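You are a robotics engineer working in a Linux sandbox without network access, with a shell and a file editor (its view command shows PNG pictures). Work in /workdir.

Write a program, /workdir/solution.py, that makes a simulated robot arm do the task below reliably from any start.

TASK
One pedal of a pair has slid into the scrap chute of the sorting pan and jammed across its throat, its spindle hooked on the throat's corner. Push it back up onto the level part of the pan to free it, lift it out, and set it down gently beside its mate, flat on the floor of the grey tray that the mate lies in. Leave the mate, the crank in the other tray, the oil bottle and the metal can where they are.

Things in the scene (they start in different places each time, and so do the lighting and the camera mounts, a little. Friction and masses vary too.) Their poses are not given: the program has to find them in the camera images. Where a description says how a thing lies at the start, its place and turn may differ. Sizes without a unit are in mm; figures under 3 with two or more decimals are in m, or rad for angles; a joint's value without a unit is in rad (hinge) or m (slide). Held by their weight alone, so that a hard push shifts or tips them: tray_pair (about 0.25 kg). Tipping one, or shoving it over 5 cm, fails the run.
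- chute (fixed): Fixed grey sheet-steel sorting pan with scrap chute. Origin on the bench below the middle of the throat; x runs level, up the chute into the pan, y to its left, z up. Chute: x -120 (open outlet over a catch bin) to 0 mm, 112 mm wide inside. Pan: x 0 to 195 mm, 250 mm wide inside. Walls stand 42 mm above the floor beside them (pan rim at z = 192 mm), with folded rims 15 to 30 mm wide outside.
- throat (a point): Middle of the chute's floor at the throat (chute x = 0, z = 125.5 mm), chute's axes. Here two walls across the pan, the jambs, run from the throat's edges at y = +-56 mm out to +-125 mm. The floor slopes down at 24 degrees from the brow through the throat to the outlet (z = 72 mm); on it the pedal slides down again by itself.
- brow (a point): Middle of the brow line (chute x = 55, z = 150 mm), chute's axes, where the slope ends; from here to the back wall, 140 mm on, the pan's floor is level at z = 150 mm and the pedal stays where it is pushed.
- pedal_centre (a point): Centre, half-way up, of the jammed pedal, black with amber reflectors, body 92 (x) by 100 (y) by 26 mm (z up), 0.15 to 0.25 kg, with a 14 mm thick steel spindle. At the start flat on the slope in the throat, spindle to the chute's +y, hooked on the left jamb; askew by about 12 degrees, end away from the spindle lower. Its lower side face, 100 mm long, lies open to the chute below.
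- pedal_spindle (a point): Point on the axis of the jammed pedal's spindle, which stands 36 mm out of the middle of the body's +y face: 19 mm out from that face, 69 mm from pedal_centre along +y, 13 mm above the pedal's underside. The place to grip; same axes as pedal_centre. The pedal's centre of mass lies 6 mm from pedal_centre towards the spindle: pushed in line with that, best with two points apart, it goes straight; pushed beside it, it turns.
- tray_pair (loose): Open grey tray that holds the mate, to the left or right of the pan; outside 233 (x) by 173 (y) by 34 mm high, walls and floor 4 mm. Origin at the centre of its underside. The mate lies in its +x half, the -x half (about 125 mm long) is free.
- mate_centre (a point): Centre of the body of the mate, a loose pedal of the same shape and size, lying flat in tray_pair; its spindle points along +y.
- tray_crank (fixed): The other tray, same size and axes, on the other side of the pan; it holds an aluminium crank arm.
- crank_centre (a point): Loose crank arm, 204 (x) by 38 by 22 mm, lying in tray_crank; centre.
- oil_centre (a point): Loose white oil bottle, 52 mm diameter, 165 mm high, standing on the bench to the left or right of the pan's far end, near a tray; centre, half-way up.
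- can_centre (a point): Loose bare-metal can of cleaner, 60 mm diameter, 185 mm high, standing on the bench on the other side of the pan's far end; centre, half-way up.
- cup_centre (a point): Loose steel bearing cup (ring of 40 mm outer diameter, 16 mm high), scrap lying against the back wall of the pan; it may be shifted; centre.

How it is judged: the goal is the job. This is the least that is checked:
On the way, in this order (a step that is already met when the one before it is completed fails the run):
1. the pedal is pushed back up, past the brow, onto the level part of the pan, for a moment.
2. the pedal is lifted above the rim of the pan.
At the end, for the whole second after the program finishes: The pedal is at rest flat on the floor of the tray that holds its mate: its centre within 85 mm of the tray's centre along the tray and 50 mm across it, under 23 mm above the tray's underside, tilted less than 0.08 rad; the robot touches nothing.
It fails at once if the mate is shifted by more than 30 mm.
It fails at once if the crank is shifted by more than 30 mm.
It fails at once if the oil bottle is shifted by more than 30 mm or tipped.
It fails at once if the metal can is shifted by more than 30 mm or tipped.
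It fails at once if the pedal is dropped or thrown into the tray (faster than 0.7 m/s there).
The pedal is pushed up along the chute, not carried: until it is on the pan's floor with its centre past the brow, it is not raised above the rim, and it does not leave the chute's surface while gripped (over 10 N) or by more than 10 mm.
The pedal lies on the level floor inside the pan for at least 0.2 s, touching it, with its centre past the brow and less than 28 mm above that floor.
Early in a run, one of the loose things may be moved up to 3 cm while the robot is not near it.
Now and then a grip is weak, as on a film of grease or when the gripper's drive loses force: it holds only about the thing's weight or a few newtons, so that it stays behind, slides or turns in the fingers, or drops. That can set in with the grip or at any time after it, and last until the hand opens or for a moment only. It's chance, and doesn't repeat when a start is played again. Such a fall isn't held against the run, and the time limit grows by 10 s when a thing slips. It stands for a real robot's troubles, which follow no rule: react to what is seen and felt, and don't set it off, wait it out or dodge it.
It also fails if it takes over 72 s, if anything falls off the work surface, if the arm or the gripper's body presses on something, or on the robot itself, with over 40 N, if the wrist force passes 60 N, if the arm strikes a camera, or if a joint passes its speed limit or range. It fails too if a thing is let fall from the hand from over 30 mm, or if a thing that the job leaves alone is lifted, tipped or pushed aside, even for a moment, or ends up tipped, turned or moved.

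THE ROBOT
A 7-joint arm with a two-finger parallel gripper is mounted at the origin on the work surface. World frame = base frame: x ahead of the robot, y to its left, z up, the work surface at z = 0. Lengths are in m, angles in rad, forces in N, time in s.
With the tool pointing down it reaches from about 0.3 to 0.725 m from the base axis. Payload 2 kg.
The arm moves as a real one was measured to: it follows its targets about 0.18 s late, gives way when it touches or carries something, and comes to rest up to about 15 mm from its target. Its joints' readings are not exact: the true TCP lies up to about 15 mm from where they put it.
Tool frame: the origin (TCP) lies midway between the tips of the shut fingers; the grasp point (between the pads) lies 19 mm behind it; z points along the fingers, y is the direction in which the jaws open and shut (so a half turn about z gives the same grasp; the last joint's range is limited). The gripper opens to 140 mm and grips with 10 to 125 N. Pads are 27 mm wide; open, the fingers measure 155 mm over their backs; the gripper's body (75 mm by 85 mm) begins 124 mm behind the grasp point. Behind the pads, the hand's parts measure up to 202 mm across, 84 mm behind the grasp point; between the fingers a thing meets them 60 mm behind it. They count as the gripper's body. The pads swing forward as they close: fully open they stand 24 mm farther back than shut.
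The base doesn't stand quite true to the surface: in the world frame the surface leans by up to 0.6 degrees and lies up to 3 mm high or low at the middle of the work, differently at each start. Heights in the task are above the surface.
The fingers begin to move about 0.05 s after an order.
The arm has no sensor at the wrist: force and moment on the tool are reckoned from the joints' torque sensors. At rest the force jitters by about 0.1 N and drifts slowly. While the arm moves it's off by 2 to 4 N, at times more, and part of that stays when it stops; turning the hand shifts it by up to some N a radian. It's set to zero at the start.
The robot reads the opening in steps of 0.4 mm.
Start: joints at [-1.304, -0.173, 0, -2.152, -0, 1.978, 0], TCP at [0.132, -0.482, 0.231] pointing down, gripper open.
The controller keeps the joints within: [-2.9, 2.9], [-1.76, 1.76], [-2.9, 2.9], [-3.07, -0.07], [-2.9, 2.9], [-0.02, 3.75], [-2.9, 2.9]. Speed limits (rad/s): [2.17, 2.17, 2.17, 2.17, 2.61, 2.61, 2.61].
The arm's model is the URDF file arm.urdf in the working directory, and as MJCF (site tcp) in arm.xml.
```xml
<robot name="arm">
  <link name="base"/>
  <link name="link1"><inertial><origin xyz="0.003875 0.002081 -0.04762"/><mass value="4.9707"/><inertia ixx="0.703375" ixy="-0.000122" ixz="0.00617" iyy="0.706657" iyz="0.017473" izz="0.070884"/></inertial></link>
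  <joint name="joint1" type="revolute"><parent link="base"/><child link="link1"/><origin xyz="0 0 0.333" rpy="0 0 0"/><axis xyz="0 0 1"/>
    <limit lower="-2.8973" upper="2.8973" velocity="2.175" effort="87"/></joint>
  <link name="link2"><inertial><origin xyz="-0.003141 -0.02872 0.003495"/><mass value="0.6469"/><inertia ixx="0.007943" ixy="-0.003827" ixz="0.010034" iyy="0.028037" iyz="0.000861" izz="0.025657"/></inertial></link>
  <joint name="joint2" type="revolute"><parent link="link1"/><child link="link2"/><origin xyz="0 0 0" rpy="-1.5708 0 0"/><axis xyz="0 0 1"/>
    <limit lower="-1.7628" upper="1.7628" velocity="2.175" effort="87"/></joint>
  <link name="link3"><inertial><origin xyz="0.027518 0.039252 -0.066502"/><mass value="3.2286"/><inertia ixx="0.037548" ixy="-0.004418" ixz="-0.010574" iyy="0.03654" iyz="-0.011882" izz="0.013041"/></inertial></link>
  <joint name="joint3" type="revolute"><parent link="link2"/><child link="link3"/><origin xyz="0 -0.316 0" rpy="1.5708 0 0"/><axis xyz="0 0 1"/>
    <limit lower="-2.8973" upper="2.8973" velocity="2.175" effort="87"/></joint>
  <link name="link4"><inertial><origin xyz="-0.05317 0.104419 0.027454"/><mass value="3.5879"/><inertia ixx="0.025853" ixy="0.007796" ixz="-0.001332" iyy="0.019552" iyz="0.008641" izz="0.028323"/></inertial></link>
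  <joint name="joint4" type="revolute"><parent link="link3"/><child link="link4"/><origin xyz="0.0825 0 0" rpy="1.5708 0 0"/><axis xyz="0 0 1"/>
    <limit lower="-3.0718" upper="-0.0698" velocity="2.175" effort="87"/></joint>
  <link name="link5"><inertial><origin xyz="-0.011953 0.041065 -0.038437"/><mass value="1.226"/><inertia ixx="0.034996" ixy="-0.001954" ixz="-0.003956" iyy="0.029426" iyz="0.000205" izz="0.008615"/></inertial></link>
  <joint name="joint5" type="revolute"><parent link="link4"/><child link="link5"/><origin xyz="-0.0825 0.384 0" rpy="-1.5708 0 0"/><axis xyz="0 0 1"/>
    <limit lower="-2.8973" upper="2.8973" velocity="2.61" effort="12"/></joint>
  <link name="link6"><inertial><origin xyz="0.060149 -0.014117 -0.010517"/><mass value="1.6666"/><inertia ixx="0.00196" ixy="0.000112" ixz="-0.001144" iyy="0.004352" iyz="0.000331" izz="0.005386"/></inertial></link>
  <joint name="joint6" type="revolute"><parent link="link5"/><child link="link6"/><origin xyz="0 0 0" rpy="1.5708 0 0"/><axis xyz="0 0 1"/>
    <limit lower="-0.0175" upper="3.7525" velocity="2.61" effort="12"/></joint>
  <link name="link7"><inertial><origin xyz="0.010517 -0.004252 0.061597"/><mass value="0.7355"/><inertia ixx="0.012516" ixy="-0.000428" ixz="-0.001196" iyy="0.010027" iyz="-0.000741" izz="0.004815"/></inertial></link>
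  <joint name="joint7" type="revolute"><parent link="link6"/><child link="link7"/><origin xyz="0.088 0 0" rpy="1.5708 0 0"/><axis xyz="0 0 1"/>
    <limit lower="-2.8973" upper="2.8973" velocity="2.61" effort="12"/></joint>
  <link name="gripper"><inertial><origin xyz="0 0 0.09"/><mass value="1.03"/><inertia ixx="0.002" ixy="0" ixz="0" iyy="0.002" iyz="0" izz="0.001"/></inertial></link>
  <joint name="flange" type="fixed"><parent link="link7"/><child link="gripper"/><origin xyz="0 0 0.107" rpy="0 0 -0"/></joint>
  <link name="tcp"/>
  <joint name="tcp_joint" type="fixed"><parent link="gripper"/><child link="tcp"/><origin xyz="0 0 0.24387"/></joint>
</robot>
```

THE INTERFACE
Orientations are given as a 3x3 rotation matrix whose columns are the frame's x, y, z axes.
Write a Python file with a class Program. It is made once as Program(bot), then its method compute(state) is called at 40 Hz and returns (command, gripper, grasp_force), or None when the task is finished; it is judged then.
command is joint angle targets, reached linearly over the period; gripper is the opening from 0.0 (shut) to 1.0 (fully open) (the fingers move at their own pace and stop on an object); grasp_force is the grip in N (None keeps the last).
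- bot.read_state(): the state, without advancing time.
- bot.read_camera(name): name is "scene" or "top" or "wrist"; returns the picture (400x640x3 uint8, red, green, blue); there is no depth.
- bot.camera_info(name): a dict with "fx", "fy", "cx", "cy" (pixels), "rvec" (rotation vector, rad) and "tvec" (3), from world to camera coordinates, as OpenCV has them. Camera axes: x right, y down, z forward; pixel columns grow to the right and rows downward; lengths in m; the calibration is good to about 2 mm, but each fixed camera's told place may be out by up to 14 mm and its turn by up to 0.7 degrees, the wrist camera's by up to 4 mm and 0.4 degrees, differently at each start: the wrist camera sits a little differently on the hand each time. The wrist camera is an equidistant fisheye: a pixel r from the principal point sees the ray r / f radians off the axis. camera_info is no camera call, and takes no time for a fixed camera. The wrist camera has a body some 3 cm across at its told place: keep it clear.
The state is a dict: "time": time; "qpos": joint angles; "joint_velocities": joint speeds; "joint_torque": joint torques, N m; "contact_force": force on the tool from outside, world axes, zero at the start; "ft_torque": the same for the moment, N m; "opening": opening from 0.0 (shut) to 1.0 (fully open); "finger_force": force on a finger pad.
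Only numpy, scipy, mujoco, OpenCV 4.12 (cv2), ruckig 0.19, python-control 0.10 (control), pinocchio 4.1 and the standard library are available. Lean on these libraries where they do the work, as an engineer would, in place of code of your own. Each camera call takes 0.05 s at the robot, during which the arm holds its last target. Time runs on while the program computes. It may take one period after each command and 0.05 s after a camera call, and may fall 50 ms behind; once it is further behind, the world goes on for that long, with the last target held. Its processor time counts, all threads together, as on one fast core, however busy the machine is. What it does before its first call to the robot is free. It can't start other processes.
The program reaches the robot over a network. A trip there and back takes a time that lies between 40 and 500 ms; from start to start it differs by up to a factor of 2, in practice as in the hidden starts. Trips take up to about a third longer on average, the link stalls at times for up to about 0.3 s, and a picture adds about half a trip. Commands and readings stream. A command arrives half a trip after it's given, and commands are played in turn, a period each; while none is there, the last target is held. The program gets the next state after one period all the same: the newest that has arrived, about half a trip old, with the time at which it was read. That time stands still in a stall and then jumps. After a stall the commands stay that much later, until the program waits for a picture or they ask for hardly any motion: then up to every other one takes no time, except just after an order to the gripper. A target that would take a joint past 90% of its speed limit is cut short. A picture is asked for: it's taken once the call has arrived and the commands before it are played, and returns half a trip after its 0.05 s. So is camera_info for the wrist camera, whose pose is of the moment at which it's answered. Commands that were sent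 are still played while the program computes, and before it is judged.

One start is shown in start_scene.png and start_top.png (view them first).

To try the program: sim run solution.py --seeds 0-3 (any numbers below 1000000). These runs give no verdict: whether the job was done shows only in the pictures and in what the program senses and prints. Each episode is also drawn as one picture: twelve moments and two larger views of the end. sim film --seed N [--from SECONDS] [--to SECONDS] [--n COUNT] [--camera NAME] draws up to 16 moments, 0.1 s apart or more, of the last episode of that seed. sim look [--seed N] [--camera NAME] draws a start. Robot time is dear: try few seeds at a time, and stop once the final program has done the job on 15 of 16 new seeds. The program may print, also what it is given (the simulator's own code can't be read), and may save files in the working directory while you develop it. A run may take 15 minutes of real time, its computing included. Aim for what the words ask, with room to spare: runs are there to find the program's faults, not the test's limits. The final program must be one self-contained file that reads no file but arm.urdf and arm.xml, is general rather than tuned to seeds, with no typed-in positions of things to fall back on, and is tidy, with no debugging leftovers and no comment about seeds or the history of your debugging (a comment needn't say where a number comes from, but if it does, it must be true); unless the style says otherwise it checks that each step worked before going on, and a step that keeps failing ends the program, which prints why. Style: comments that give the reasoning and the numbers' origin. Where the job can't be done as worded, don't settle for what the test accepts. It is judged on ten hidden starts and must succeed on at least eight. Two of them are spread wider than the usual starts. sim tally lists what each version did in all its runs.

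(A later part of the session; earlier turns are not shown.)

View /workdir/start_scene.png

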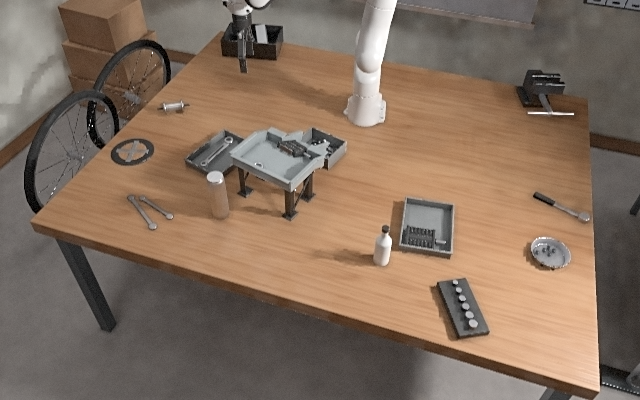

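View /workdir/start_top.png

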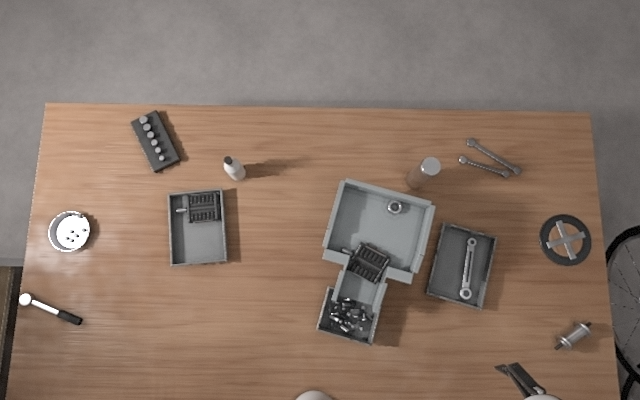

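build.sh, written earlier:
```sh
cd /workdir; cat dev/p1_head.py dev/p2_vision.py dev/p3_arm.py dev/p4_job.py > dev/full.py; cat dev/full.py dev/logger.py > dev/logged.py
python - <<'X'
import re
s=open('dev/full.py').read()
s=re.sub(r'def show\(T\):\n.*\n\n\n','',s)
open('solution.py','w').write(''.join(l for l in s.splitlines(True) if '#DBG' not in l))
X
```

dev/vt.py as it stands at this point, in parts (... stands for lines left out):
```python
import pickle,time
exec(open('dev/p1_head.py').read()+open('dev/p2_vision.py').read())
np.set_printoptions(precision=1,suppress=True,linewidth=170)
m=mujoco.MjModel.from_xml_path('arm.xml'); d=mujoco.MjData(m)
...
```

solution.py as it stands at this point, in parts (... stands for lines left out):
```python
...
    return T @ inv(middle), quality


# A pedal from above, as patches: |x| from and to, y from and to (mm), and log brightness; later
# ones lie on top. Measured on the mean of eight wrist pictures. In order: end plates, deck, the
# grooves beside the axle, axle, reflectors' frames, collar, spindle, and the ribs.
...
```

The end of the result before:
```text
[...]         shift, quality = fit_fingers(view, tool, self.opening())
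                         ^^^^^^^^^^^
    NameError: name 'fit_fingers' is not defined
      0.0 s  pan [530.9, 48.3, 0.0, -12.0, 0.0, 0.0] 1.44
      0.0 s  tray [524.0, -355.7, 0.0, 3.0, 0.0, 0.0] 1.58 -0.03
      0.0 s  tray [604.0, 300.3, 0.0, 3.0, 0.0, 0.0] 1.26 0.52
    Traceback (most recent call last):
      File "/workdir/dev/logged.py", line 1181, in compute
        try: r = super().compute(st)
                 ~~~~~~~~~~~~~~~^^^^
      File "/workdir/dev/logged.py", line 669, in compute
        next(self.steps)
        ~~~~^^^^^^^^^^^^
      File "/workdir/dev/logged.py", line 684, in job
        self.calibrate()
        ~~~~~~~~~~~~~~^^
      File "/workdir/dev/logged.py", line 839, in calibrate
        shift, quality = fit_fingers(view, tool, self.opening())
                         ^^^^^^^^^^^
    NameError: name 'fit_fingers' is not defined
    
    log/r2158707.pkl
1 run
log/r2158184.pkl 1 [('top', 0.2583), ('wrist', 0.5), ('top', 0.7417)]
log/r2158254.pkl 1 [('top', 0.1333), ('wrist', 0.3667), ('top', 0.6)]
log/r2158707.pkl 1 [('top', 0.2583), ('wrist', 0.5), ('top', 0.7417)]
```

```bash
cd /workdir; python - <<'E'
s=open('dev/p2_vision.py').read()
s=s.replace('# A pedal from above','''def fit_fingers(view, tool, width):
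    """Where the picture shows the pads, as a shift from the tool frame."""
    half = np.array([PAD_HALF, PAD_THICK / 2, 0.03])
    segments = []
    for side in (-1, 1):
        centre = np.array([0, side * (width + PAD_THICK) / 2, -setback(width) - half[2]])
        for a, b in box_outline(half, eye_in(view, tool) - centre):
            if max(a[2], b[2]) > 0:  # only the 30 mm at the tips: the links hide the rest
                a[2], b[2] = max(a[2], 0), max(b[2], 0)
                segments.append((a + centre, b + centre))
    T, quality = fit_edges(view, tool, segments, lambda dl, dw: dl + 2 * np.maximum(dw, 0),
                           (0.01, 0.01, 0.004, 1e-4, 1e-4, 1e-4), (9, 5, 3, 2), 0.002)
    return (inv(tool) @ T)[:3, 3], quality


# A pedal from above''')
open('dev/p2_vision.py','w').write(s)
E
sh dev/build.sh; wc -l solution.py; python -m pyflakes solution.py; sed -n 1,480p solution.py
```

```bash
cd /workdir; sed -n '575,$p' solution.py
```

```text
1155 solution.py
"""Frees a pedal jammed in a scrap chute and lays it in the tray beside its mate.

The top camera gives rough places. Everything the hand acts on is then measured with the wrist
camera from close by, so that the errors of the joint readings cancel. The pedal is pushed up the
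chute with two fingers held apart, gripped across its body at its centre of mass (where a weak
grip has no torque to resist), and lowered until the tray's floor is felt. A pedal that slips is
searched for and picked up again.

Lengths are in m and angles in rad. A "hand" pose is the tool frame turned so that z points up.
"""
import functools

import cv2
import mujoco
import numpy as np
import ruckig
from scipy.interpolate import make_interp_spline
from scipy.optimize import least_squares, linprog
from scipy.spatial.transform import Rotation

cv2.setNumThreads(1)  # the time of all threads is charged, so more of them gain nothing

# ---------------------------------------------------------------- sizes (m), from the task
SLOPE = np.radians(24)
BROW_X, BACK_X = 0.055, 0.195
FLOOR_Z, WALL = 0.150, 0.042
RIM_Z = FLOOR_Z + WALL
PAN_Y, CHUTE_Y = 0.125, 0.056             # inside half widths
PEDAL = np.array([0.046, 0.050, 0.013])   # half sizes of the body
SPINDLE_END, SPINDLE_R, MASS_Y = 0.086, 0.007, 0.006
TRAY = np.array([0.1165, 0.0865, 0.017])  # outside half sizes
TRAY_WALL = 0.004
BOTTLE_R, BOTTLE_H = 0.030, 0.185         # the larger of oil bottle and can
CUP_R, CUP_H = 0.020, 0.016
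STROKE, PAD_HALF, PAD_THICK = 0.140, 0.0135, 0.0075


class Failure(Exception):
    """A step could not be done; the text says why."""


class Slipped(Exception):
    """The pedal is no longer in the hand."""


# ---------------------------------------------------------------- poses (4x4 matrices)
def pose(x=0.0, y=0.0, z=0.0, yaw=0.0, pitch=0.0, roll=0.0):
    T = np.eye(4)
    T[:3, :3] = Rotation.from_euler("ZYX", [yaw, pitch, roll]).as_matrix()
    T[:3, 3] = x, y, z
    return T


def nudge(d):
    """The pose for a shift d[:3] and a rotation vector d[3:]."""
    T = np.eye(4)
    T[:3, :3] = cv2.Rodrigues(np.array(d[3:], float))[0]
    T[:3, 3] = d[:3]
    return T


def apply(T, points):
    return np.asarray(points) @ T[:3, :3].T + T[:3, 3]


def level(T):
    return pose(*T[:3, 3], yaw=yaw_of(T))


def raised(T, height):
    return pose(z=height) @ T


def at_height(T, z):
    return raised(T, z - T[2, 3])


def yaw_of(T):
    return np.arctan2(T[1, 0], T[0, 0])


def tilt_of(T):
    return np.arccos(min(1.0, abs(T[2, 2])))


inv = np.linalg.inv
DOWN = pose(roll=np.pi)  # turns a z-up frame into a tool frame that points down
RAMP = pose(x=BROW_X, z=FLOOR_Z, pitch=-SLOPE)  # the slope's plane in the pan's frame


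def floor_z(x):
    """Height of the pan's floor at x in the pan's frame."""
    return FLOOR_Z - np.tan(SLOPE) * max(0.0, BROW_X - x)


def setback(width):
    """How far the finger tips stand behind the TCP at an opening.

    They swing on an arc. A 0.1 m link starting 0.049 rad inward gives the task's 24 mm
    when fully open."""
    return 0.1 * (np.cos(0.049) - np.sqrt(1 - (width / 0.2 - 0.049) ** 2))


def corners(low, high):
    return np.array([[x, y, z] for x in (low[0], high[0]) for y in (low[1], high[1])
                     for z in (low[2], high[2])])


def span(reach, step):
    return np.arange(-round(reach / step), round(reach / step) + 1) * step


def grid(xs, ys, zs=(0.0,)):
    return np.stack(np.meshgrid(xs, ys, zs), axis=-1).reshape(-1, 3)


def along(segments, step):
    """Points on line segments, and the segments' directions there."""
    points, directions = [], []
    for a, b in np.array(segments, float):
        length = np.linalg.norm(b - a)
        n = max(2, int(length / step))
        points.append(a + np.outer((np.arange(n) + 0.5) / n, b - a))
        directions.append(np.tile((b - a) / length, (n, 1)))
    return np.vstack(points), np.vstack(directions)


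def loop(points):
    return list(zip(points, np.roll(points, 1, axis=0)))


def rectangle(x, y, z):
    return loop([(-x, -y, z), (x, -y, z), (x, y, z), (-x, y, z)])


def circle(radius, z=0.0):
    return loop([(radius * np.cos(a), radius * np.sin(a), z) for a in np.arange(12) * np.pi / 6])


def pan_edges():
    """Both edges of the folded rims. Their widths and ends were measured in a wrist picture."""
    def top(x, y):
        return x, y, floor_z(x) + WALL
    jamb = floor_z(0) + WALL
    segments = [(top(x, -PAN_Y), top(x, PAN_Y)) for x in (BACK_X, BACK_X + 0.0145)]
    for side in (-1, 1):
        for out in (0, 0.0145):
            y, chute = side * (PAN_Y + out), side * (CHUTE_Y + out)
            segments += [(top(0.057, y), top(BACK_X, y)), (top(0.005, y), top(0.051, y)),
                         (top(-0.135, chute), top(-0.048, chute))]
        segments += [((x, side * 0.06, jamb), (x, side * PAN_Y, jamb)) for x in (0, -0.030)]
    return segments


PEDAL_CORNERS = corners(-PEDAL, PEDAL)
SPINDLE_CORNERS = corners((-SPINDLE_R, 0, -SPINDLE_R), (SPINDLE_R, SPINDLE_END, SPINDLE_R))
BIN_CORNERS = corners((-0.23, -0.08, 0.0), (-0.1, 0.08, 0.07))  # the catch bin, roughly, from pictures


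# ---------------------------------------------------------------- pictures
class View:
    """One picture, its camera, and a mask of the pixels in which nothing is in the way."""

    def __init__(self, image, info, camera, fisheye):
        self.camera, self.to_camera, self.fisheye = camera, inv(camera), fisheye
        self.focal = np.array([info["fx"], info["fy"]])
        self.centre = np.array([info["cx"], info["cy"]])
        rgb = cv2.GaussianBlur(image.astype(np.float32), (0, 0), 0.7)
        total = rgb.sum(axis=2) + 30
        # Both are ratios, so they change little with the light. In the bench's pictures wood
        # has a warmth near 0.2, wood under glare near 0.1, and all grey things near 0.
        self.light = np.log(total)
        self.warmth = (rgb[..., 0] - rgb[..., 2]) / total
        self.free = np.ones(total.shape, np.float32)

    def shift(self, change):
        self.camera = pose(*change) @ self.camera
        self.to_camera = inv(self.camera)

    def project(self, points):
        p = apply(self.to_camera, points)
        if self.fisheye:
            r = np.hypot(p[..., 0], p[..., 1]) + 1e-12
            scale = np.arctan2(r, p[..., 2]) / r
        else:
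            scale = 1 / p[..., 2]
        return p[..., :2] * scale[..., None] * self.focal + self.centre

    def hide(self, points):
        """Masks the convex body with these corners; midpoints follow the fisheye's bending."""
        points = ((points[:, None] + points[None]) / 2).reshape(-1, 3)
        hull = cv2.convexHull(np.clip(self.project(points), -5e3, 5e3).astype(np.int32))
        cv2.fillConvexPoly(self.free, hull, 0.0)

    def hide_hand(self, tool, width):
        """Masks pads, links and palm with boxes a little larger than they look in the pictures."""
        tip, inner = -setback(width), width / 2
        for side in (-1, 1):
            pad = corners((-0.016, inner - 0.003, tip - 0.07), (0.016, inner + 0.011, tip + 0.002))
            knuckle = corners((-0.016, inner + 0.004, tip - 0.078), (0.016, inner + 0.038, tip - 0.064))
            root = corners((-0.02, 0.003, -0.175), (0.02, 0.06, -0.165))
            for part in (pad, np.vstack([knuckle, root])):
                self.hide(apply(tool, part * [1, side, 1]))
        self.hide(apply(tool, corners((-0.02, -0.045, -0.19), (0.03, 0.045, -0.16))))

    def hide_pan(self, pan):
        self.hide(apply(pan, corners((-0.03, -0.14, 0.125), (0.21, 0.14, RIM_Z))))
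        self.hide(apply(pan, BIN_CORNERS))
        self.hide(apply(pan @ RAMP, corners((-0.195, -0.071, 0.0), (-0.06, 0.071, WALL))))

    def hide_pedal(self, pedal):
        for part in (PEDAL_CORNERS, SPINDLE_CORNERS):
            self.hide(apply(pedal, part + 0.003 * np.sign(part)))

    def hide_tray(self, tray):
        self.hide(apply(tray @ pose(z=TRAY[2]), corners(-TRAY - 0.005, TRAY + 0.005)))

    def sample(self, channel, pixels):
        pixels = pixels.astype(np.float32)
        return cv2.remap(channel, pixels[..., 0], pixels[..., 1], cv2.INTER_LINEAR)

    def greyness(self):
        """+1 on grey things, -1 on wood."""
        return np.clip((0.07 - self.warmth) / 0.04, -1, 1)


def search(view, feature, plane, reach, yaws, template, step):
    """Slides and turns a template over a plane; gives the best pose and its score.

    `template(x, y)` gives two masks: where `feature` should be high, and where low. The
    score is the difference of the two means. `reach` is the half size of the searched area."""
    size = int(template.radius / step)
    nx, ny = (int(r / step) + size for r in reach)
    x, y = np.meshgrid(np.arange(-nx, nx + 1) * step, np.arange(-ny, ny + 1) * step)
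    pixels = view.project(apply(plane, np.dstack([x, y, 0 * x])))
    flat = view.sample(feature * view.free, pixels)
    u, v = np.meshgrid(*[np.arange(-size, size + 1) * step] * 2)
    best = (-np.inf, plane)
    for yaw in yaws:
        c, s = np.cos(yaw), np.sin(yaw)
        high, low = template(c * u + s * v, c * v - s * u)
        weights = (high / high.sum() - low / low.sum()).astype(np.float32)
        _, score, _, (i, j) = cv2.minMaxLoc(cv2.matchTemplate(flat, weights, cv2.TM_CCORR))
        if score > best[0]:
            best = (score, plane @ pose(x[0, i + size], y[j + size, 0], yaw=yaw))
    return best[1], best[0]


class BoxTemplate:
    """A rectangle and a band around it."""

    def __init__(self, half, band):
        self.half, self.band = half, band
        self.radius = np.hypot(half[0] + band, half[1] + band)

    def __call__(self, x, y):
        out = np.maximum(abs(x) - self.half[0], abs(y) - self.half[1])
        return (out < 0) & (out > -2 * self.band), (out >= 0) & (out < self.band)


class DiscTemplate:
    """The top of the bottle or of the can, and a band around it."""
    radius = 0.05

    def __call__(self, x, y):
        r = np.hypot(x, y)
        return r < 0.027, (r > 0.035) & (r < self.radius)


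class PanTemplate:
    """The pan and the chute from above, about the point (CENTRE, 0), and a band beside them."""
    CENTRE, radius = 0.04, 0.25

    def __call__(self, x, y):
        x = x + self.CENTRE
        out = np.minimum(np.maximum(abs(x - 0.09) - 0.12, abs(y) - 0.138),
                         np.maximum(abs(x + 0.1) - 0.1, abs(y) - 0.068))
        return out < 0, (out >= 0) & (out < 0.025) & (x > -0.17)


def box_outline(half, eye):
    """A box's edges between a face that the eye sees and one it does not, all in one sense."""
    segments = []
    for i in range(3):
        for j in set(range(3)) - {i}:
            for si in (-1, 1):
                for sj in (-1, 1):
                    if si * eye[i] > half[i] and sj * eye[j] <= half[j]:
                        ni, nj = si * np.eye(3)[i], sj * np.eye(3)[j]
                        middle, run = (ni + nj) * half, np.cross(ni, nj) * half
                        segments.append((middle - run, middle + run))
    return segments


def image_normals(view, T, points, directions):
    """Where model points fall in the picture, and the normals of their edges there."""
    pixels = view.project(apply(T, points))
    tangent = view.project(apply(T, points + 0.001 * directions)) - pixels
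    return pixels, tangent[:, ::-1] * [-1, 1] / np.linalg.norm(tangent, axis=1, keepdims=True)


def search_edges(view, guess, segments, shifts, yaws, spacing, blur):
    """Tries every shift and yaw of an edge model; gives the one with the most edge under it."""
    points, directions = along(segments, spacing)
    light, warmth = ([cv2.Sobel(c, cv2.CV_32F, i, 1 - i, scale=0.25) for i in (1, 0)]
                     for c in (view.light, view.warmth))
    maps = []
    for angle in np.arange(6) * np.pi / 6:
        dl, dw = (g[0] * np.float32(np.cos(angle)) + g[1] * np.float32(np.sin(angle))
                  for g in (light, warmth))
        strength = np.minimum(cv2.magnitude(dl, 3 * dw) / 0.2, 1)
        strength[view.free == 0] = 0.3  # hidden parts neither attract nor repel
        maps.append(cv2.GaussianBlur(strength, (0, 0), blur))
    maps = np.array(maps)
    maps[:, [0, -1]] = maps[:, :, [0, -1]] = 0
    best = (-1.0, guess)
    for yaw in yaws:
        T = guess @ pose(yaw=yaw)
        normal = image_normals(view, T, points, directions)[1]
        which = np.round(np.arctan2(normal[:, 1], normal[:, 0]) * 6 / np.pi).astype(int) % 6
        pixels = view.project(apply(T, points) + (shifts @ guess[:3, :3].T)[:, None])
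        u, v = np.clip(pixels + 0.5, 0, np.array(maps.shape[:0:-1]) - 1).astype(int).transpose(2, 0, 1)
        scores = maps[which, v, u].mean(axis=1)
        if scores.max() > best[0]:
            best = (scores.max(), guess @ pose(*shifts[scores.argmax()], yaw=yaw))
    return best[1], best[0]


def fit_edges(view, start, segments, strength, sigma, reaches, spacing=0.005):
    """Moves a pose until the model's edges lie on the picture's.

    Each model point looks along its normal, `reach` pixels either way, for the strongest step.
    `strength(d_light, d_warmth)` says what counts as a step; `sigma` says how far each of the
    six coordinates may be expected to differ from `start`. Gives the pose and the share of
    the unhidden points that found an edge where the model puts it."""
    points, directions = along(segments, spacing)
    sigma, d = np.array(sigma), np.zeros(6)
    for reach in reaches:
        pixels, normal = image_normals(view, start @ nudge(d * sigma), points, directions)
        offsets = span(reach + 1, 0.5)
        lines = pixels[:, None] + offsets[None, :, None] * normal[:, None]
        seen = view.sample(view.free, lines).min(axis=1) > 0.99
        light, warmth = (view.sample(c, lines) for c in (view.light, view.warmth))
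        steps = strength(light[:, 4:] - light[:, :-4], warmth[:, 4:] - warmth[:, :-4])
        offsets = offsets[2:-2]
        peak = np.argmax(steps * np.exp(-0.125 * (offsets / reach) ** 2), axis=1)
        height = steps[np.arange(len(peak)), peak]
        use = seen & (height > 0.06)
        if use.sum() < 12:
            return start, 0.0
        found = (pixels + offsets[peak, None] * normal)[use]
        # Neighbours on an edge share their errors, so each counts as if good to 3 pixels only.
        weight = np.minimum(height[use] / 0.25, 1.0) / 3

        def miss(d):
            now = view.project(apply(start @ nudge(d * sigma), points[use]))
            return ((now - found) * normal[use]).sum(axis=1)

        def cost(d):  # Cauchy loss on the edges, which have outliers, and none on the prior
            r, scale = miss(d), reach / 2
            return np.r_[weight * scale * np.sign(r) * np.sqrt(np.log1p((r / scale) ** 2)), d]

        d = least_squares(cost, d, method="lm", x_scale=1.0, xtol=1e-3, ftol=1e-4).x
    return start @ nudge(d * sigma), (abs(miss(d)) < 1.5).sum() / seen.sum()


def eye_in(view, frame):
    return apply(inv(frame), view.camera[:3, 3])


def fit_pan(view, guess, reach):
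    """The pan's pose from its rims; `reach` is how far off the guess may be."""
    pivot = pose(PanTemplate.CENTRE, z=RIM_Z - 0.01)  # turn it about the rims, not the feet
    segments = apply(inv(pivot), np.array(pan_edges()))
    shifts = grid(span(reach, 0.004), span(reach, 0.004), span(0.4 * reach, 0.008))
    start, _ = search_edges(view, guess @ pivot, segments, shifts, span(reach, 0.025), 0.025, 2.0)
    T, quality = fit_edges(view, start, segments, lambda dl, dw: np.hypot(dl, 3 * dw),
                           (0.01, 0.01, 0.01, 0.015, 0.015, 0.05), (5, 3, 2))
    return T @ inv(pivot), quality


def find_cup(view, pan):
    """The bearing cup's top in the pan, from its outer edge and its bore (measured: 26 mm)."""
    segments = circle(CUP_R) + circle(0.013)
    shifts = grid(np.arange(0.12, BACK_X - CUP_R + 0.003, 0.002), span(PAN_Y - CUP_R, 0.002))
    cup, score = search_edges(view, pan @ pose(z=FLOOR_Z + CUP_H), segments, shifts, [0.0], 0.01, 1.2)
    return cup if score > 0.45 else None  # in plain sight it scores 0.6 or more


def fit_tray(view, guess, reach):
    """A tray's pose from its outline, grey against wood. With a `reach` of 0 the guess is only
    refined, which is safer when much of the tray is hidden."""
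    rim, middle = pose(z=2 * TRAY[2]), pose(z=TRAY[2])
    if reach:
        plane, _ = search(view, view.greyness(), guess @ rim, (reach, reach),
                          np.radians(span(12, 3)), BoxTemplate(TRAY, 0.015), 0.003)
        guess = plane @ inv(rim)
    box = guess @ middle
    outline = box_outline(TRAY + [0.001, 0.001, 0], eye_in(view, box))  # the lip looks 1 mm wider
    T, quality = fit_edges(view, box, outline, lambda dl, dw: 3 * dw,
                           (0.01, 0.01, 0.01, 0.005, 0.005, 0.05), (14, 9, 5, 3, 2))
    return T @ inv(middle), quality


def fit_fingers(view, tool, width):
    """Where the picture shows the pads, as a shift from the tool frame."""
    half = np.array([PAD_HALF, PAD_THICK / 2, 0.03])
    segments = []
    for side in (-1, 1):
        centre = np.array([0, side * (width + PAD_THICK) / 2, -setback(width) - half[2]])
        for a, b in box_outline(half, eye_in(view, tool) - centre):
            if max(a[2], b[2]) > 0:  # only the 30 mm at the tips: the links hide the rest
                a[2], b[2] = max(a[2], 0), max(b[2], 0)
                segments.append((a + centre, b + centre))
    T, quality = fit_edges(view, tool, segments, lambda dl, dw: dl + 2 * np.maximum(dw, 0),
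                           (0.01, 0.01, 0.004, 1e-4, 1e-4, 1e-4), (9, 5, 3, 2), 0.002)
    return (inv(tool) @ T)[:3, 3], quality


# A pedal from above, as patches: |x| from and to, y from and to (mm), and log brightness; later
# ones lie on top. Measured on the mean of eight wrist pictures. In order: end plates, deck, the
# grooves beside the axle, axle, reflectors' frames, collar, spindle, and the ribs.
PEDAL_PATCHES = [(0, 44, -49.5, 49.5, -0.4), (0, 44, -40.5, 40.5, -0.55), (0, 8.5, -40.5, 40.5, -0.65),
                 (0, 5.5, -40.5, 40.5, -0.4), (43, 46, -33, 33, 0.1), (0, 8.5, 49.5, 54, -0.4),
                 (0, 6, 54, 85, 0.55)] + [(15.5, 39, y - 3.5, y + 3.5, -0.7) for y in np.arange(-31.25, 32, 12.5)]
DECK = 0.011  # the pattern lies about this far above the pedal's centre


def pattern(light, step):
    """What changes little with the lamps: local contrast, and the direction of edges."""
    light = cv2.GaussianBlur(light, (0, 0), 0.6)
    contrast = np.tanh((light - cv2.GaussianBlur(light, (0, 0), 0.007 / step)) / 0.2)
    gx, gy = (cv2.Sobel(light, cv2.CV_32F, i, 1 - i, scale=0.125) for i in (1, 0))
    energy = gx * gx + gy * gy + 0.025 ** 2
    channels = np.dstack([contrast, (gx * gx - gy * gy) / energy, 2 * gx * gy / energy])
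    return cv2.GaussianBlur(channels, (0, 0), 0.8)


@functools.cache
def pedal_pattern(step):
    """The pattern of a pedal, scaled to score 1 on itself, with its columns' x and its rows' y."""
    xs, ys = span(0.052, step), np.arange(-round(0.056 / step), round(0.09 / step)) * step
    x, y = np.meshgrid(abs(xs) * 1000, ys * 1000)
    light = np.zeros(x.shape, np.float32)
    for x0, x1, y0, y1, value in PEDAL_PATCHES:
        inside = np.minimum(np.minimum(x1 - x, x - x0 if x0 else np.inf), np.minimum(y1 - y, y - y0))
        light += (value - light) * np.clip(inside / (1000 * step) + 0.5, 0, 1)
    # The spindle counts double: it alone tells the two ends apart.
    weight = np.where(y < 52, 1.0, 2.0 * (x < 13))[..., None]
    ideal = pattern(light, step)
    template = (ideal - (ideal * weight).sum((0, 1)) / weight.sum()) * weight
    return (template / (template * ideal).sum()).astype(np.float32), xs, ys


def match_pedal(view, guess, reach, step):
    """Slides the pattern in the guess's own plane; gives the best pose and its score."""
    template, xs, ys = pedal_pattern(step)
    n = round(reach / step)
    x, y = np.meshgrid(*(a[0] + np.arange(-n, len(a) + n) * step for a in (xs, ys)))
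    pixels = view.project(apply(guess, np.dstack([x, y, np.full(x.shape, DECK)])))
    seen = pattern(view.sample(view.light, pixels), step) * view.sample(view.free, pixels)[..., None]
    _, score, _, (i, j) = cv2.minMaxLoc(cv2.matchTemplate(seen, template, cv2.TM_CCORR))
    return guess @ pose((i - n) * step, (j - n) * step), score


def best(matches):
    return max(matches, key=lambda match: match[1])


def find_pedal(view, guess, reach, turn):
    """A pedal in the guess's plane, within `reach` and `turn` of it."""
    T, _ = best(match_pedal(view, guess @ pose(yaw=a), reach, 0.002) for a in span(turn, 0.08))
    return best(match_pedal(view, T @ pose(yaw=a), 0.004, 0.001) for a in span(0.04, 0.02))


def stereo_pedal(views, guess, reach, turn):
    """A pedal with the guess's tilt, placed where the views' lines of sight to it meet."""
    matches = [find_pedal(view, guess, reach, turn) for view in views]
    A, b = np.zeros((3, 3)), np.zeros(3)
    for view, (found, _) in zip(views, matches):
```

```text
    return np.outer([trajectory.at_time(min(t, trajectory.duration))[0][0] / duration for t in times], change)


def blend(start, legs):
    """Joins (goal, speed) legs; each begins while the one before is still braking."""
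    path = start[None]
    for n, (goal, speed) in enumerate(legs):
        leg = stroke(goal - path[-1], speed)
        overlap = min(16, len(leg) // 2, len(path) // 2) if n else 0
        path = np.vstack([path, np.tile(path[-1], (len(leg) - overlap, 1))])
        path[-len(leg):] += leg
    return path


# ---------------------------------------------------------------- planning
PLAY = 0.008        # between pad and pedal on the way down to a grip
TIP_HEIGHT = 0.005  # of the finger tips above the pedal's underside in a grip
CUP_ROOM = 0.038    # pad to cup, centre to centre: half a pad, the cup's radius, and 4.5 mm


def grips():
    """Ways to hold the pedal as (hand in the pedal's frame, width, lever of the weight).

    Across the reflectors the pads can be on the centre of mass. Across the ends they have to
    be beside the spindle."""
    def height(width):
        return TIP_HEIGHT - PEDAL[2] - setback(width)
    for turn in (0, np.pi):
        for y in MASS_Y + np.arange(-0.04, 0.029, 0.004):
            yield pose(0, y, height(2 * PEDAL[0]), turn - np.pi / 2), 2 * PEDAL[0], abs(y - MASS_Y)
        for x in (-0.03, 0.03):
            yield pose(x, 0, height(2 * PEDAL[1]), turn), 2 * PEDAL[1], abs(x)


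def clearance(hand, width, obstacles):
    """Distance from the points to the hand and to all the space it passes on its way down."""
    points = apply(inv(hand), obstacles)
    tip, back = setback(width), width / 2 + PAD_THICK
    # Each part as centre x, y, half sizes x, y, and the height of its underside.
    parts = [(0, side * (back - PAD_THICK / 2), PAD_HALF, PAD_THICK / 2, tip - 0.006) for side in (-1, 1)]
    parts += [(0, 0, 0.022, back + 0.026, tip + 0.055),  # links
              (0, 0, 0.045, 0.05, 0.14),                 # body
              (-0.06, 0, 0.04, 0.045, 0.205)]            # camera
    return min(np.max([abs(points[:, 0] - x) - hx, abs(points[:, 1] - y) - hy, z - points[:, 2]], axis=0).min()
               for x, y, hx, hy, z in parts)


def spot_in_tray(mate, held, width, yaw):
    """The pedal's pose in the tray's frame that leaves it and the fingers the most room."""
    pads = corners((-PAD_HALF, -width / 2 - PAD_THICK, 0), (PAD_HALF, width / 2 + PAD_THICK, 0))
    points = apply(pose(yaw=yaw), np.vstack([PEDAL_CORNERS, SPINDLE_CORNERS, apply(inv(held), pads)]))
    middle = (points.min(axis=0) + points.max(axis=0)) / 2
    wall, face = TRAY_WALL - TRAY[0], apply(mate, PEDAL_CORNERS)[:, 0].min()
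    if face - wall < np.ptp(points[:, 0]) + 0.003:
        raise Failure("the mate leaves no room in the tray")
    return pose((wall + face) / 2 - middle[0], -middle[1], TRAY_WALL + PEDAL[2], yaw)


def come_to_rest(pedal, supports):
    """The pose at the pedal's place and turn that has its centre of mass lowest on these points."""
    flat = at_height(level(pedal), 0)
    x, y, z = apply(inv(flat), supports).T
    body = (abs(x) < PEDAL[0]) & (abs(y) < PEDAL[1])
    under = body | ((abs(x) < SPINDLE_R) & (y > 0) & (y < SPINDLE_END))
    z = z - np.where(body, 0, PEDAL[2] - SPINDLE_R)
    # The underside is the plane a + b x + c y, which no point may pierce.
    a, b, c = linprog([1, 0, MASS_Y], -np.c_[np.ones(len(x)), x, y][under], -z[under],
                      bounds=[(0, None), (-0.8, 0.8), (-0.8, 0.8)]).x
    tilted = flat @ pose(pitch=-np.arctan(b), roll=np.arctan(c))
    return at_height(tilted, a + PEDAL[2] / tilted[2, 2])


# ---------------------------------------------------------------- the job
FAST, BRISK, CAREFUL, SLOW = 0.35, 0.25, 0.10, 0.05  # m/s
JOINT_SPEED = 1.5         # rad/s, 70 % of the lowest limit
GRIP_FORCE = 70.0         # N
PEDAL_WEIGHT = 2.0        # N, the middle of the task's range
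SEEN = 0.25               # least score of a pedal's pattern; in plain sight it scores 0.35 to 0.8
SURE = 0.36               # the same where it could be anywhere; other things score up to 0.33
CLEAR_Z = RIM_Z + 0.03    # above the pan's rim, the bottle and the can


class Program:
    """The job is a generator that yields once per period, with the next command in place."""

    def __init__(self, bot):
        self.bot, self.arm = bot, Arm()
        self.width = STROKE
        self.sense = np.zeros(7)  # the way each joint last slid
        self.state = self.command = None
        self.q = self.where = None  # where the arm is meant to be: joints, and hand coordinates
        self.lens = self.mount = None
        self.pan = self.tray = self.cup = None
        self.mate = None  # in the tray's frame
        self.bottles = []
        self.held = None  # the pedal in the hand's frame, while it is carried
        self.held_width = 0.0
        self.last_felt = None  # the hand's pose when the pedal was last known to be between the fingers
        self.steps = self.job()

    def compute(self, state):
        self.state = state
        if state["finger_force"] > 1 and self.opening() > 2 * PEDAL[0] - 0.015:
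            self.last_felt = self.hand()
        try:
            next(self.steps)
        except StopIteration:
            return None
        except Failure as failure:
            self.say(f"giving up: {failure}")
            return None
        return self.command, self.width / STROKE, GRIP_FORCE

    def say(self, text):
        print(f"{self.state['time']:5.1f} s  {text}")

    def job(self):
        self.q = np.array(self.state["qpos"])
        self.where = coordinates(self.hand(), self.q[0])
        self.survey()
        self.calibrate()
        pedal = yield from self.free_pedal()
        for attempt in range(4):
            try:
                if attempt:
                    pedal = yield from self.approach(pedal)
                yield from self.pick(pedal)
                spot = yield from self.carry()
                pedal = yield from self.place(spot)
            except Slipped as slip:
                self.say(str(slip))
                pedal = None
            if pedal is None:
                pedal = yield from self.search_pedal()
            if self.lies_in_tray(pedal):
                self.say("the pedal lies in the tray beside its mate")
                return
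        raise Failure("four tries did not get the pedal into the tray")

    # ------------------------------------------------------------ moving
    def hand(self):
        """The hand's measured pose. The camera is on its -x side."""
        return self.arm.tool(self.state["qpos"]) @ DOWN

    def lag(self):
        """How far the hand is from where it is meant to be."""
        return self.hand()[:3, 3] - self.where[:3]

    def opening(self):
        return self.state["opening"] * STROKE

    def goal(self, hand):
        """Coordinates of a hand pose, with the yaw that keeps the last joint nearest to 0."""
        return coordinates(hand, np.arctan2(hand[1, 3], hand[0, 3]))

    def reaches(self, hand):
        x, y, _, yaw = self.goal(hand)[:4]
        q = self.q.copy()
        q[0], q[6] = np.arctan2(y, x), np.arctan2(y, x) - yaw
        return self.arm.solve(hand @ DOWN, q) is not None

    def within_reach(self, hand):
        """The pose, drawn towards the base as far as needed. For views, which need not be exact."""
        for _ in range(12):
            if self.reaches(hand):
                break
            hand = pose(*-0.02 * hand[:2, 3]) @ hand
        return hand

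    def steer(self, q, velocity=np.zeros(7), acceleration=np.zeros(7)):
        load = np.array([0, 0, 0.0 if self.held is None else PEDAL_WEIGHT])
        self.q, self.command = q, self.arm.target(q, velocity, acceleration, self.sense, load)

    def move(self, *legs):
        """Follows straight legs, each a (hand pose, speed). Stops if a carried pedal is lost."""
        places = blend(self.where, [(self.goal(hand), speed) for hand, speed in legs])
        path = [self.q]
        for where in places[1:]:
            path.append(self.arm.solve(pose(*where) @ DOWN, path[-1]))
            if path[-1] is None:
                raise Failure(f"the hand cannot reach {where[:3].round(2)}")
        slower = abs(np.diff(path, axis=0)).max() / PERIOD / JOINT_SPEED
        if slower > 1:
            ticks = np.arange(len(path))
            times = np.linspace(0, ticks[-1], int(len(path) * slower))
            path, places = (make_interp_spline(ticks, rows)(times) for rows in (path, places))
        velocity = np.gradient(path, PERIOD, axis=0)
        acceleration = np.gradient(velocity, PERIOD, axis=0)
        for i in range(1, len(path)):
            # A joint's friction is turned round over four periods, centred on its reversal.
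            ahead = velocity[min(i + 2, len(path) - 1)]
            self.sense = np.clip(self.sense + 0.5 * np.sign(ahead) * (abs(ahead) > 0.002), -1, 1)
            self.steer(path[i], velocity[i], acceleration[i])
            yield
            glide = min(i + 6, len(path) - 1)  # the target leads the path by about this much
            self.q, self.where = path[glide], places[glide]
            self.check_grip()

    def check_grip(self):
        if self.held is not None and self.opening() < self.held_width - 0.015:
            raise Slipped("the fingers have closed: the pedal has slipped out")

    def wait(self, seconds):
        self.steer(self.q)
        for _ in range(round(seconds / PERIOD)):
            yield

    def rest(self, call=None):
        """Waits until the arm stands still. A call to the wrist camera returns only once all
        commands are played, whatever the network's delay; its answer is handed on."""
        for _ in range(4):
            yield from self.wait(0.25)
            answer = call() if call else self.bot.camera_info("wrist")
            self.state = self.bot.read_state()
            if abs(self.state["joint_velocities"]).max() < 0.02:
                break
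        self.check_grip()
        return answer

    def look(self):
        image = yield from self.rest(lambda: self.bot.read_camera("wrist"))
        tool = self.hand() @ DOWN
        view = View(image, self.lens, tool @ self.mount, True)
        view.hide_hand(tool, self.opening())
        return view

    def travel(self, hand):
        """Goes to a pose with the empty hand, by way of a height that is clear of everything."""
        top = max(self.pan[2, 3] + CLEAR_Z, hand[2, 3])
        here = level(pose(*self.where))
        legs = [(at_height(here, top), BRISK)] if here[2, 3] < top - 0.01 else []
        yield from self.move(*legs, (at_height(level(hand), top), FAST))
        if hand[2, 3] < top or tilt_of(hand) > 0.01:
            yield from self.move((hand, BRISK))

    # ------------------------------------------------------------ finding things
    def survey(self):
        """Rough places of the pan, the mate's tray, the bottle and the can, from the top camera."""
        info = self.bot.camera_info("top")
        view = View(self.bot.read_camera("top"), info, camera_pose(info), False)
        yaws, grey = np.radians(span(45, 3)), view.greyness()
        rim = pose(PanTemplate.CENTRE, z=RIM_Z - 0.01)
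        # The areas searched cover what the arm can reach. Grey on wood scores 2 at best.
        plane, score = search(view, grey, pose(0.55) @ rim, (0.25, 0.4), yaws, PanTemplate(), 0.004)
        if score < 0.9:
            raise Failure("the top camera shows no pan")
        self.pan = plane @ inv(rim)
        view.hide_pan(self.pan)
        # The mate lies in the middle of the tray's +x half, its spindle evenly between the walls.
        self.mate = pose(0.060, (PEDAL[1] - SPINDLE_END) / 2, TRAY_WALL + PEDAL[2])
        trays = []
        for side in (-1, 1):
            area = pose(0.5, self.pan[1, 3] + side * 0.38, 2 * TRAY[2])
            plane, score = search(view, grey, area, (0.25, 0.25), yaws, BoxTemplate(TRAY, 0.015), 0.004)
            tray = at_height(plane, 0)
            patch = apply(self.mate, grid(span(0.035, 0.005), span(0.035, 0.005)))
            full, free = (np.median(view.sample(view.light, view.project(apply(tray, patch * [end, 1, 1]))[None]))
                          for end in (1, -1))
            trays.append((tray, free - full))  # the black mate darkens one half
            view.hide_tray(tray)
            pale = np.where(view.light > np.median(view.light) - 0.2, grey, -1)
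            area = self.pan @ pose(BACK_X, side * 0.36, BOTTLE_H - 0.025)
            self.bottles.append(search(view, pale, area, (0.18, 0.22), [0.0], DiscTemplate(), 0.004)[0])
        self.tray, darker = best(trays)
        if darker < 0.15:
            raise Failure("the top camera shows no tray with a pedal in it")

    def calibrate(self):
        """Corrects the wrist camera's told mount so that it sees the pads where they are."""
        image, self.lens = self.bot.read_camera("wrist"), self.bot.camera_info("wrist")
        tool = self.hand() @ DOWN
        view = View(image, self.lens, camera_pose(self.lens), True)
        shift, quality = fit_fingers(view, tool, self.opening())
        if quality < 0.4 or np.linalg.norm(shift) > 0.008:  # more than the mount can be out
            shift = np.zeros(3)
        self.mount = pose(*-shift) @ inv(tool) @ view.camera

    def see_pan(self, view, reach):
        pan, quality = fit_pan(view, self.pan, reach)
        if quality > 0.7:
            self.pan = pan
        return quality > 0.7

    def see_tray(self, view, reach):
        tray, quality = fit_tray(view, self.tray, reach)
        if quality > 0.7:
            self.tray = tray
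        return quality > 0.7

    def see_mate(self, view):
        """Measures the mate. Half hidden by a finger it can match at a wrong place, so a match
        far from the expected one has to be clearly better."""
        near, far = (find_pedal(view, self.tray @ self.mate, reach, 0.08) for reach in (0.006, 0.034))
        mate, score = far if far[1] > near[1] + 0.1 else near
        if score > SEEN:
            self.mate = inv(self.tray) @ mate

    def see_pedal_in_pan(self, view):
        """The pedal on the slope or on the level floor, and the cup."""
        on_slope = find_pedal(view, self.pan @ RAMP @ pose(-0.045, 0, PEDAL[2], -0.15), 0.04, 0.32)
        on_level = find_pedal(view, self.pan @ pose(0.10, 0, FLOOR_Z + PEDAL[2]), 0.046, 0.48)
        pedal, score = best([on_slope, on_level])
        if score < SEEN:
            raise Failure("the pedal is not to be seen in the pan")
        view.hide_pedal(pedal)
        cup = find_cup(view, self.pan)
        if cup is not None:
            self.cup = cup
        return pedal

    def see_held(self, view):
        """Measures how the pedal sits in the fingers, where it may have slid or turned."""
        hand, pads = self.hand(), pose(z=setback(self.held_width) + 0.01)
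        square, plain = match_pedal(view, hand @ self.held, 0.016, 0.001)
        turns = {a: match_pedal(view, hand @ pads @ pose(pitch=a) @ inv(pads) @ self.held, 0.02, 0.002)
                 for a in span(1.2, 0.4)}
        turned, score = best(turns.values())
        if plain > SEEN and score < turns[0.0][1] + 0.05:
            self.held[0, 3] = (inv(hand) @ square)[0, 3]
            view.hide_pedal(hand @ self.held)
            return True
        if score < SURE and self.state["finger_force"] < 1:
            raise Slipped("the pedal is neither seen nor felt in the hand")
        view.hide_pedal(turned)
        return False

    def lies_in_tray(self, pedal):
        """Whether it is flat, at floor height, within the walls and clear of the mate."""
        local = inv(self.tray) @ pedal
        points = apply(local, np.vstack([PEDAL_CORNERS, SPINDLE_CORNERS]))
        return (tilt_of(local) < 0.06 and local[2, 3] < TRAY_WALL + PEDAL[2] + 0.006
                and np.all(abs(points[:, :2]) < TRAY[:2]) and local[0, 3] < self.mate[0, 3] - 2 * PEDAL[0] + 0.006)

    def resting_pose(self, pedal):
        """Of the ways to rest at about this place, the one that suits the measured height best.

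        The pattern gives no reliable tilt, but what lies under the pedal does."""
        floor = apply(inv(self.pan) @ level(pedal), grid(span(0.06, 0.004), span(0.06, 0.004)))
        supports = self.obstacles()
        if pedal[2, 3] > self.pan[2, 3] + 0.09:
            floor[:, 2] = [floor_z(x) for x in floor[:, 0]]
            floor = apply(self.pan, floor)
        else:
            floor = apply(self.pan, floor) * [1, 1, 0] + [0, 0, self.tray[2, 3] + TRAY_WALL / 2]
            supports = supports[supports[:, 2] < self.tray[2, 3] + 0.05]
        supports = np.vstack([supports, floor])
        shifts = grid(span(0.005, 0.0025), span(0.005, 0.0025))
        poses = [come_to_rest(pose(*shift) @ pedal, supports) for shift in shifts]
        return min(poses, key=lambda T: np.linalg.norm((T - pedal)[:3, 3] * [1, 1, 0.5]))  # height is less sure

    def identify(self, views, place):
        """The best match for the pedal in two views of the surroundings of a place, and its score."""
        # The joint readings put the views a few mm wrong to each other, which would be a centimetre
        # in height. So the second is moved until both show the nearer landmark in the same place.
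        near_tray = np.hypot(*(self.tray - place)[:2, 3]) < np.hypot(*(self.pan @ pose(0.1) - place)[:2, 3])
        see, seen = (self.see_tray, lambda: self.tray) if near_tray else (self.see_pan, lambda: self.pan)
        if see(views[1], 0.04 if near_tray else 0.02):
            second = seen()
            if see(views[0], 0.015):
                views[1].shift((seen() - second)[:3, 3])
        for view in views:
            view.hide_pedal(self.tray @ self.mate)
        guesses = [best(match_pedal(view, at_height(place, z) @ pose(yaw=a), 0.17, 0.0025)
                        for a in span(np.pi / 2, 0.13))[0]
                   for view in views for z in (self.tray[2, 3] + 0.025, self.pan[2, 3] + FLOOR_Z + 0.02)]
        pedal, score = best(stereo_pedal(views, guess @ pose(yaw=a), 0.02, 0.08)
                            for guess in guesses for a in (0, np.pi))
        for _ in range(2):
            pedal, score = best(stereo_pedal(views, self.resting_pose(pedal @ pose(yaw=a)), 0.012, 0.08)
                                for a in (0, np.pi))
        return self.resting_pose(pedal), score

    def search_pedal(self):
        """Finds a pedal that is not where it should be, starting below where it was last felt."""
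        place = level(self.last_felt)
        self.held, self.width = None, self.held_width + 2 * PLAY
        high = self.pan[2, 3] + CLEAR_Z + 0.03
        yield from self.move((at_height(level(pose(*self.where)), max(high, self.where[2])), BRISK))
        self.width = STROKE
        for _ in range(2):
            views = []
            for side in (-1, 1):  # this puts the camera 70 mm to either side of the place
                hand = at_height(place, high) @ pose(-self.mount[0, 3], side * 0.07 + self.mount[1, 3])
                yield from self.move((self.within_reach(hand), FAST))
                views.append((yield from self.look()))
            pedal, score = self.identify(views, place)
            if score > SURE:
                return pedal
            place = pose(*pedal[:3, 3], yaw_of(place))  # a doubtful match gets a look from right above
        raise Failure("no pedal is to be seen lying near where it was lost; it may stand on edge")

    # ------------------------------------------------------------ freeing the pedal
    def free_pedal(self):
        """Pushes until the pedal is seen on the level floor; gives its pose there."""
        rough, above = self.pan, self.within_reach(self.pan @ pose(0.10, -0.02, 0.29))
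        yield from self.travel(above)
        view = yield from self.look()
        if not self.see_pan(view, 0.048):
            raise Failure("the wrist camera does not show the pan")
        shift = pose(*(self.pan - rough)[:3, 3])  # the top camera is out by much the same everywhere
        self.tray, self.bottles = shift @ self.tray, [shift @ bottle for bottle in self.bottles]
        pedal = self.see_pedal_in_pan(view)
        for _ in range(3):
            yield from self.push(pedal)
            view = yield from self.look()
            self.see_pan(view, 0.02)
            pedal = self.see_pedal_in_pan(view)
            if (inv(self.pan) @ pedal)[0, 3] > BROW_X + 0.035:
                self.say("the pedal is free and lies on the level floor")
                return pedal
        raise Failure("three pushes did not get the pedal onto the level floor")

    def push(self, pedal):
        """Pushes the pedal's lower face past the brow, and ends above the pedal, turned to grip it."""
        gap = 0.056  # the fingers then have 20 mm of room to either wall of the chute

        def fingers(x, y, lift=0.0):
            """The pads' leading edges at x, 10 mm above the floor: the face is 26 mm high."""
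            return level(self.pan @ pose(x - PAD_HALF, y, floor_z(x) + 0.010 + lift - setback(gap)))

        local = inv(self.pan) @ pedal
        start, end = apply(local, PEDAL_CORNERS)[:, 0].min() - 0.010, BROW_X + 0.002
        y = mass = apply(local, (0, MASS_Y, 0))[1]
        if start < 2 * PAD_HALF:
            # The fingers start in the chute, and the pedal straightens out along its left wall.
            y, mass = 0.003, CHUTE_Y - PEDAL[1] + MASS_Y
        # If the cup lies where a finger will have to go, the pedal is steered aside once it is
        # out of the throat. Up to 1 in 2, the line of the push stays between the two fingers.
        # The pedal was seen to follow by about two thirds, hence the factor.
        bend, aside = min(max(start + 0.02, 0.008), end), 0.0
        if self.cup is not None:
            offset = (inv(self.pan) @ self.cup)[1, 3] - mass
            aside = -np.sign(offset) * np.clip(1.4 * (CUP_ROOM - abs(offset)), 0, (end - bend) / 2)
        self.width = gap
        yield from self.travel(at_height(fingers(start, y), self.pan[2, 3] + CLEAR_Z))
        yield from self.move((fingers(start, y, 0.045), BRISK), (fingers(start, y), CAREFUL))
        yield from self.rest()
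        if np.linalg.norm(self.lag()) < 0.008:
            yield from self.move((fingers(bend, y), SLOW), (fingers(end, y + aside), SLOW))
            away = fingers(end - 0.008, y + aside, 0.01)
        else:
            self.say("the fingers have landed on something")
            away = fingers(start, y, 0.01)
        # The last joint keeps furthest from its limit at the tray if the camera faces the pan there.
        turn = np.copysign(np.pi / 2, self.tray[1, 3] - self.pan[1, 3])
        above = level(self.pan @ pose(end + PEDAL[0], y + aside, CLEAR_Z, turn))
        yield from self.move((away, CAREFUL), (at_height(away, above[2, 3]), BRISK))
        self.width = STROKE
        yield from self.move((self.within_reach(above), FAST))

    # ------------------------------------------------------------ picking it up
    def obstacles(self):
        """Points on the top edges of all that stands about."""
        things = [(self.pan, pan_edges() + loop(BIN_CORNERS[[1, 3, 7, 5]])),
                  (self.tray, rectangle(*TRAY[:2], 2 * TRAY[2]) + rectangle(*TRAY[:2] - TRAY_WALL, 2 * TRAY[2])),
                  (self.tray @ self.mate, rectangle(*PEDAL) + rectangle(*PEDAL - [0.01, 0.01, 0])
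                   + [((0, 0, SPINDLE_R), (0, SPINDLE_END, SPINDLE_R))])]
        # The bottle and the can are known only roughly, hence the wider circle.
        things += [(at_height(bottle, BOTTLE_H), circle(BOTTLE_R + 0.01)) for bottle in self.bottles]
        if self.cup is not None:
            things.append((self.cup, circle(CUP_R)))
        return np.vstack([apply(T, along(segments, 0.004)[0]) for T, segments in things])

    def choose_grip(self, pedal):
        """The grip with room around it, the least lever, and the least turning of the hand."""
        obstacles, options = self.obstacles(), []
        for grip, width, lever in grips():
            hand = pedal @ grip
            room = clearance(hand, width + 2 * PLAY, obstacles)
            turn = abs(self.goal(hand)[3] - self.where[3])
            options.append((lever + 10 * max(0.0, 0.004 - room) + 0.004 * turn, room, grip, width))
        for _, room, grip, width in sorted(options, key=lambda option: option[0]):
            if room > -0.003 and self.reaches(pedal @ grip) and self.reaches(pedal @ grip @ pose(z=0.06)):
                return grip, width
        raise Failure("there is no room to grip the pedal")

    def approach(self, pedal):
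        """Goes close above a pedal that was found from afar, and measures it again from there."""
        grip, _ = self.choose_grip(pedal)
        yield from self.travel(pedal @ grip @ pose(z=0.06))
        view = yield from self.look()
        closer, score = find_pedal(view, pedal, 0.012, 0.08)
        if score < SEEN:
            raise Slipped("the pedal is not where it was seen")
        return closer

    def pick(self, pedal):
        """Grips the pedal from just above it and lifts it clear of the rim."""
        if tilt_of(pedal) < 0.04:  # that much is the error of the joint readings
            pedal = level(pedal)
        grip, width = self.choose_grip(pedal)
        hand = pose(*-self.lag()[:2]) @ pedal @ grip
        self.held_width, self.width, self.last_felt = width, width + 2 * PLAY, hand
        if abs(self.goal(hand)[3] - self.where[3]) > 0.6:
            yield from self.travel(hand @ pose(z=0.06))
        yield from self.move((hand @ pose(z=0.045), CAREFUL), (hand, CAREFUL))
        yield from self.rest()
        if self.lag()[2] > 0.010:
            raise Slipped("a finger has landed on something")
        for _ in range(3):
            self.width = 0.0
            yield from self.wait(0.2)
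            yield from self.rest()
            if abs(self.opening() - width) > 0.012:
                raise Slipped("the fingers have missed the pedal")
            if self.state["finger_force"] > GRIP_FORCE / 2:
                break
            self.say("the grip is weak: gripping again")
            self.width = width + PLAY
            yield from self.wait(0.4)
        else:
            raise Failure("the gripper has no force")
        self.held = inv(grip)
        top = at_height(level(hand), max(self.pan[2, 3] + CLEAR_Z, hand[2, 3] + 0.05))
        yield from self.move((hand @ pose(z=0.04), CAREFUL), (top, BRISK))
        if not self.see_held((yield from self.look())):
            yield from self.move((hand @ pose(z=0.04), BRISK))
            yield from self.set_down(hand)
            raise Slipped("the pedal did not sit square in the fingers and was put back")

    # ------------------------------------------------------------ setting it down
    def carry(self):
        """Brings the pedal close above the tray's free half; gives the hand's pose for setting it down."""
        def spot():
            hands = [level(self.tray @ spot_in_tray(self.mate, self.held, self.held_width, yaw) @ inv(self.held))
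                     for yaw in (0, np.pi)]
            hands = [hand for hand in hands if self.reaches(hand)]
            if not hands:
                raise Failure("the tray is out of reach")
            return min(hands, key=lambda hand: abs(self.goal(hand)[3] - self.where[3]))

        yield from self.move((self.within_reach(at_height(spot(), self.where[2])), BRISK))
        for close, reach in ((False, 0.06), (True, 0)):  # the tray may have been moved
            view = yield from self.look()
            self.see_held(view)
            if not self.see_tray(view, reach):
                raise Failure("the wrist camera does not show the tray")
            if close:
                self.see_mate(view)
            else:
                yield from self.move((raised(spot(), 0.055), BRISK))
        return pose(*-self.lag()[:2]) @ spot()

    def set_down(self, hand):
        """Lowers the pedal until it is felt to rest, and lets go. True if that was at the hand pose."""
        for depth in (0.010, 0.020):  # the arm is soft: 10 mm too deep presses with about 7 N
            yield from self.move((raised(hand, -depth), SLOW))
            yield from self.rest()
            if self.lag()[2] > 0.004:
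                break
        else:
            raise Failure("no floor is felt under the pedal")
        if self.hand()[2, 3] > hand[2, 3] + 0.006:
            # It touches early, so it has slid or turned in the fingers. A light grip lets it settle.
            self.say("the pedal touches early: easing the grip")
            self.width = self.held_width - 0.0005  # the fingers give 1 mm per 25 N
            yield from self.wait(0.5)
            yield from self.rest()
        height = self.hand()[2, 3]
        self.held = None
        yield from self.move((at_height(hand, height), SLOW))
        self.width = self.held_width + 0.006  # there is little room beside the fingers
        yield from self.wait(0.2)
        yield from self.rest()
        yield from self.move((at_height(hand, height) @ pose(z=0.045), CAREFUL))
        return abs(height - hand[2, 3]) < 0.012

    def place(self, hand):
        """Sets the pedal down; gives its pose as then seen in the tray, or None if in doubt."""
        pedal = hand @ self.held
        yield from self.move((raised(hand, 0.042), CAREFUL))
        if not (yield from self.set_down(hand)):
            return None
        self.width = STROKE
        yield from self.move((raised(hand, 0.11), BRISK))
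        view = yield from self.look()
        self.see_tray(view, 0)
        x, y = (inv(self.tray) @ pedal)[:2, 3]
        guess = self.tray @ pose(x, y, TRAY_WALL + PEDAL[2], yaw_of(pedal) - yaw_of(self.tray))
        pedal, score = find_pedal(view, guess, 0.02, 0.16)
        return pedal if score > SEEN and self.lies_in_tray(pedal) else None
```

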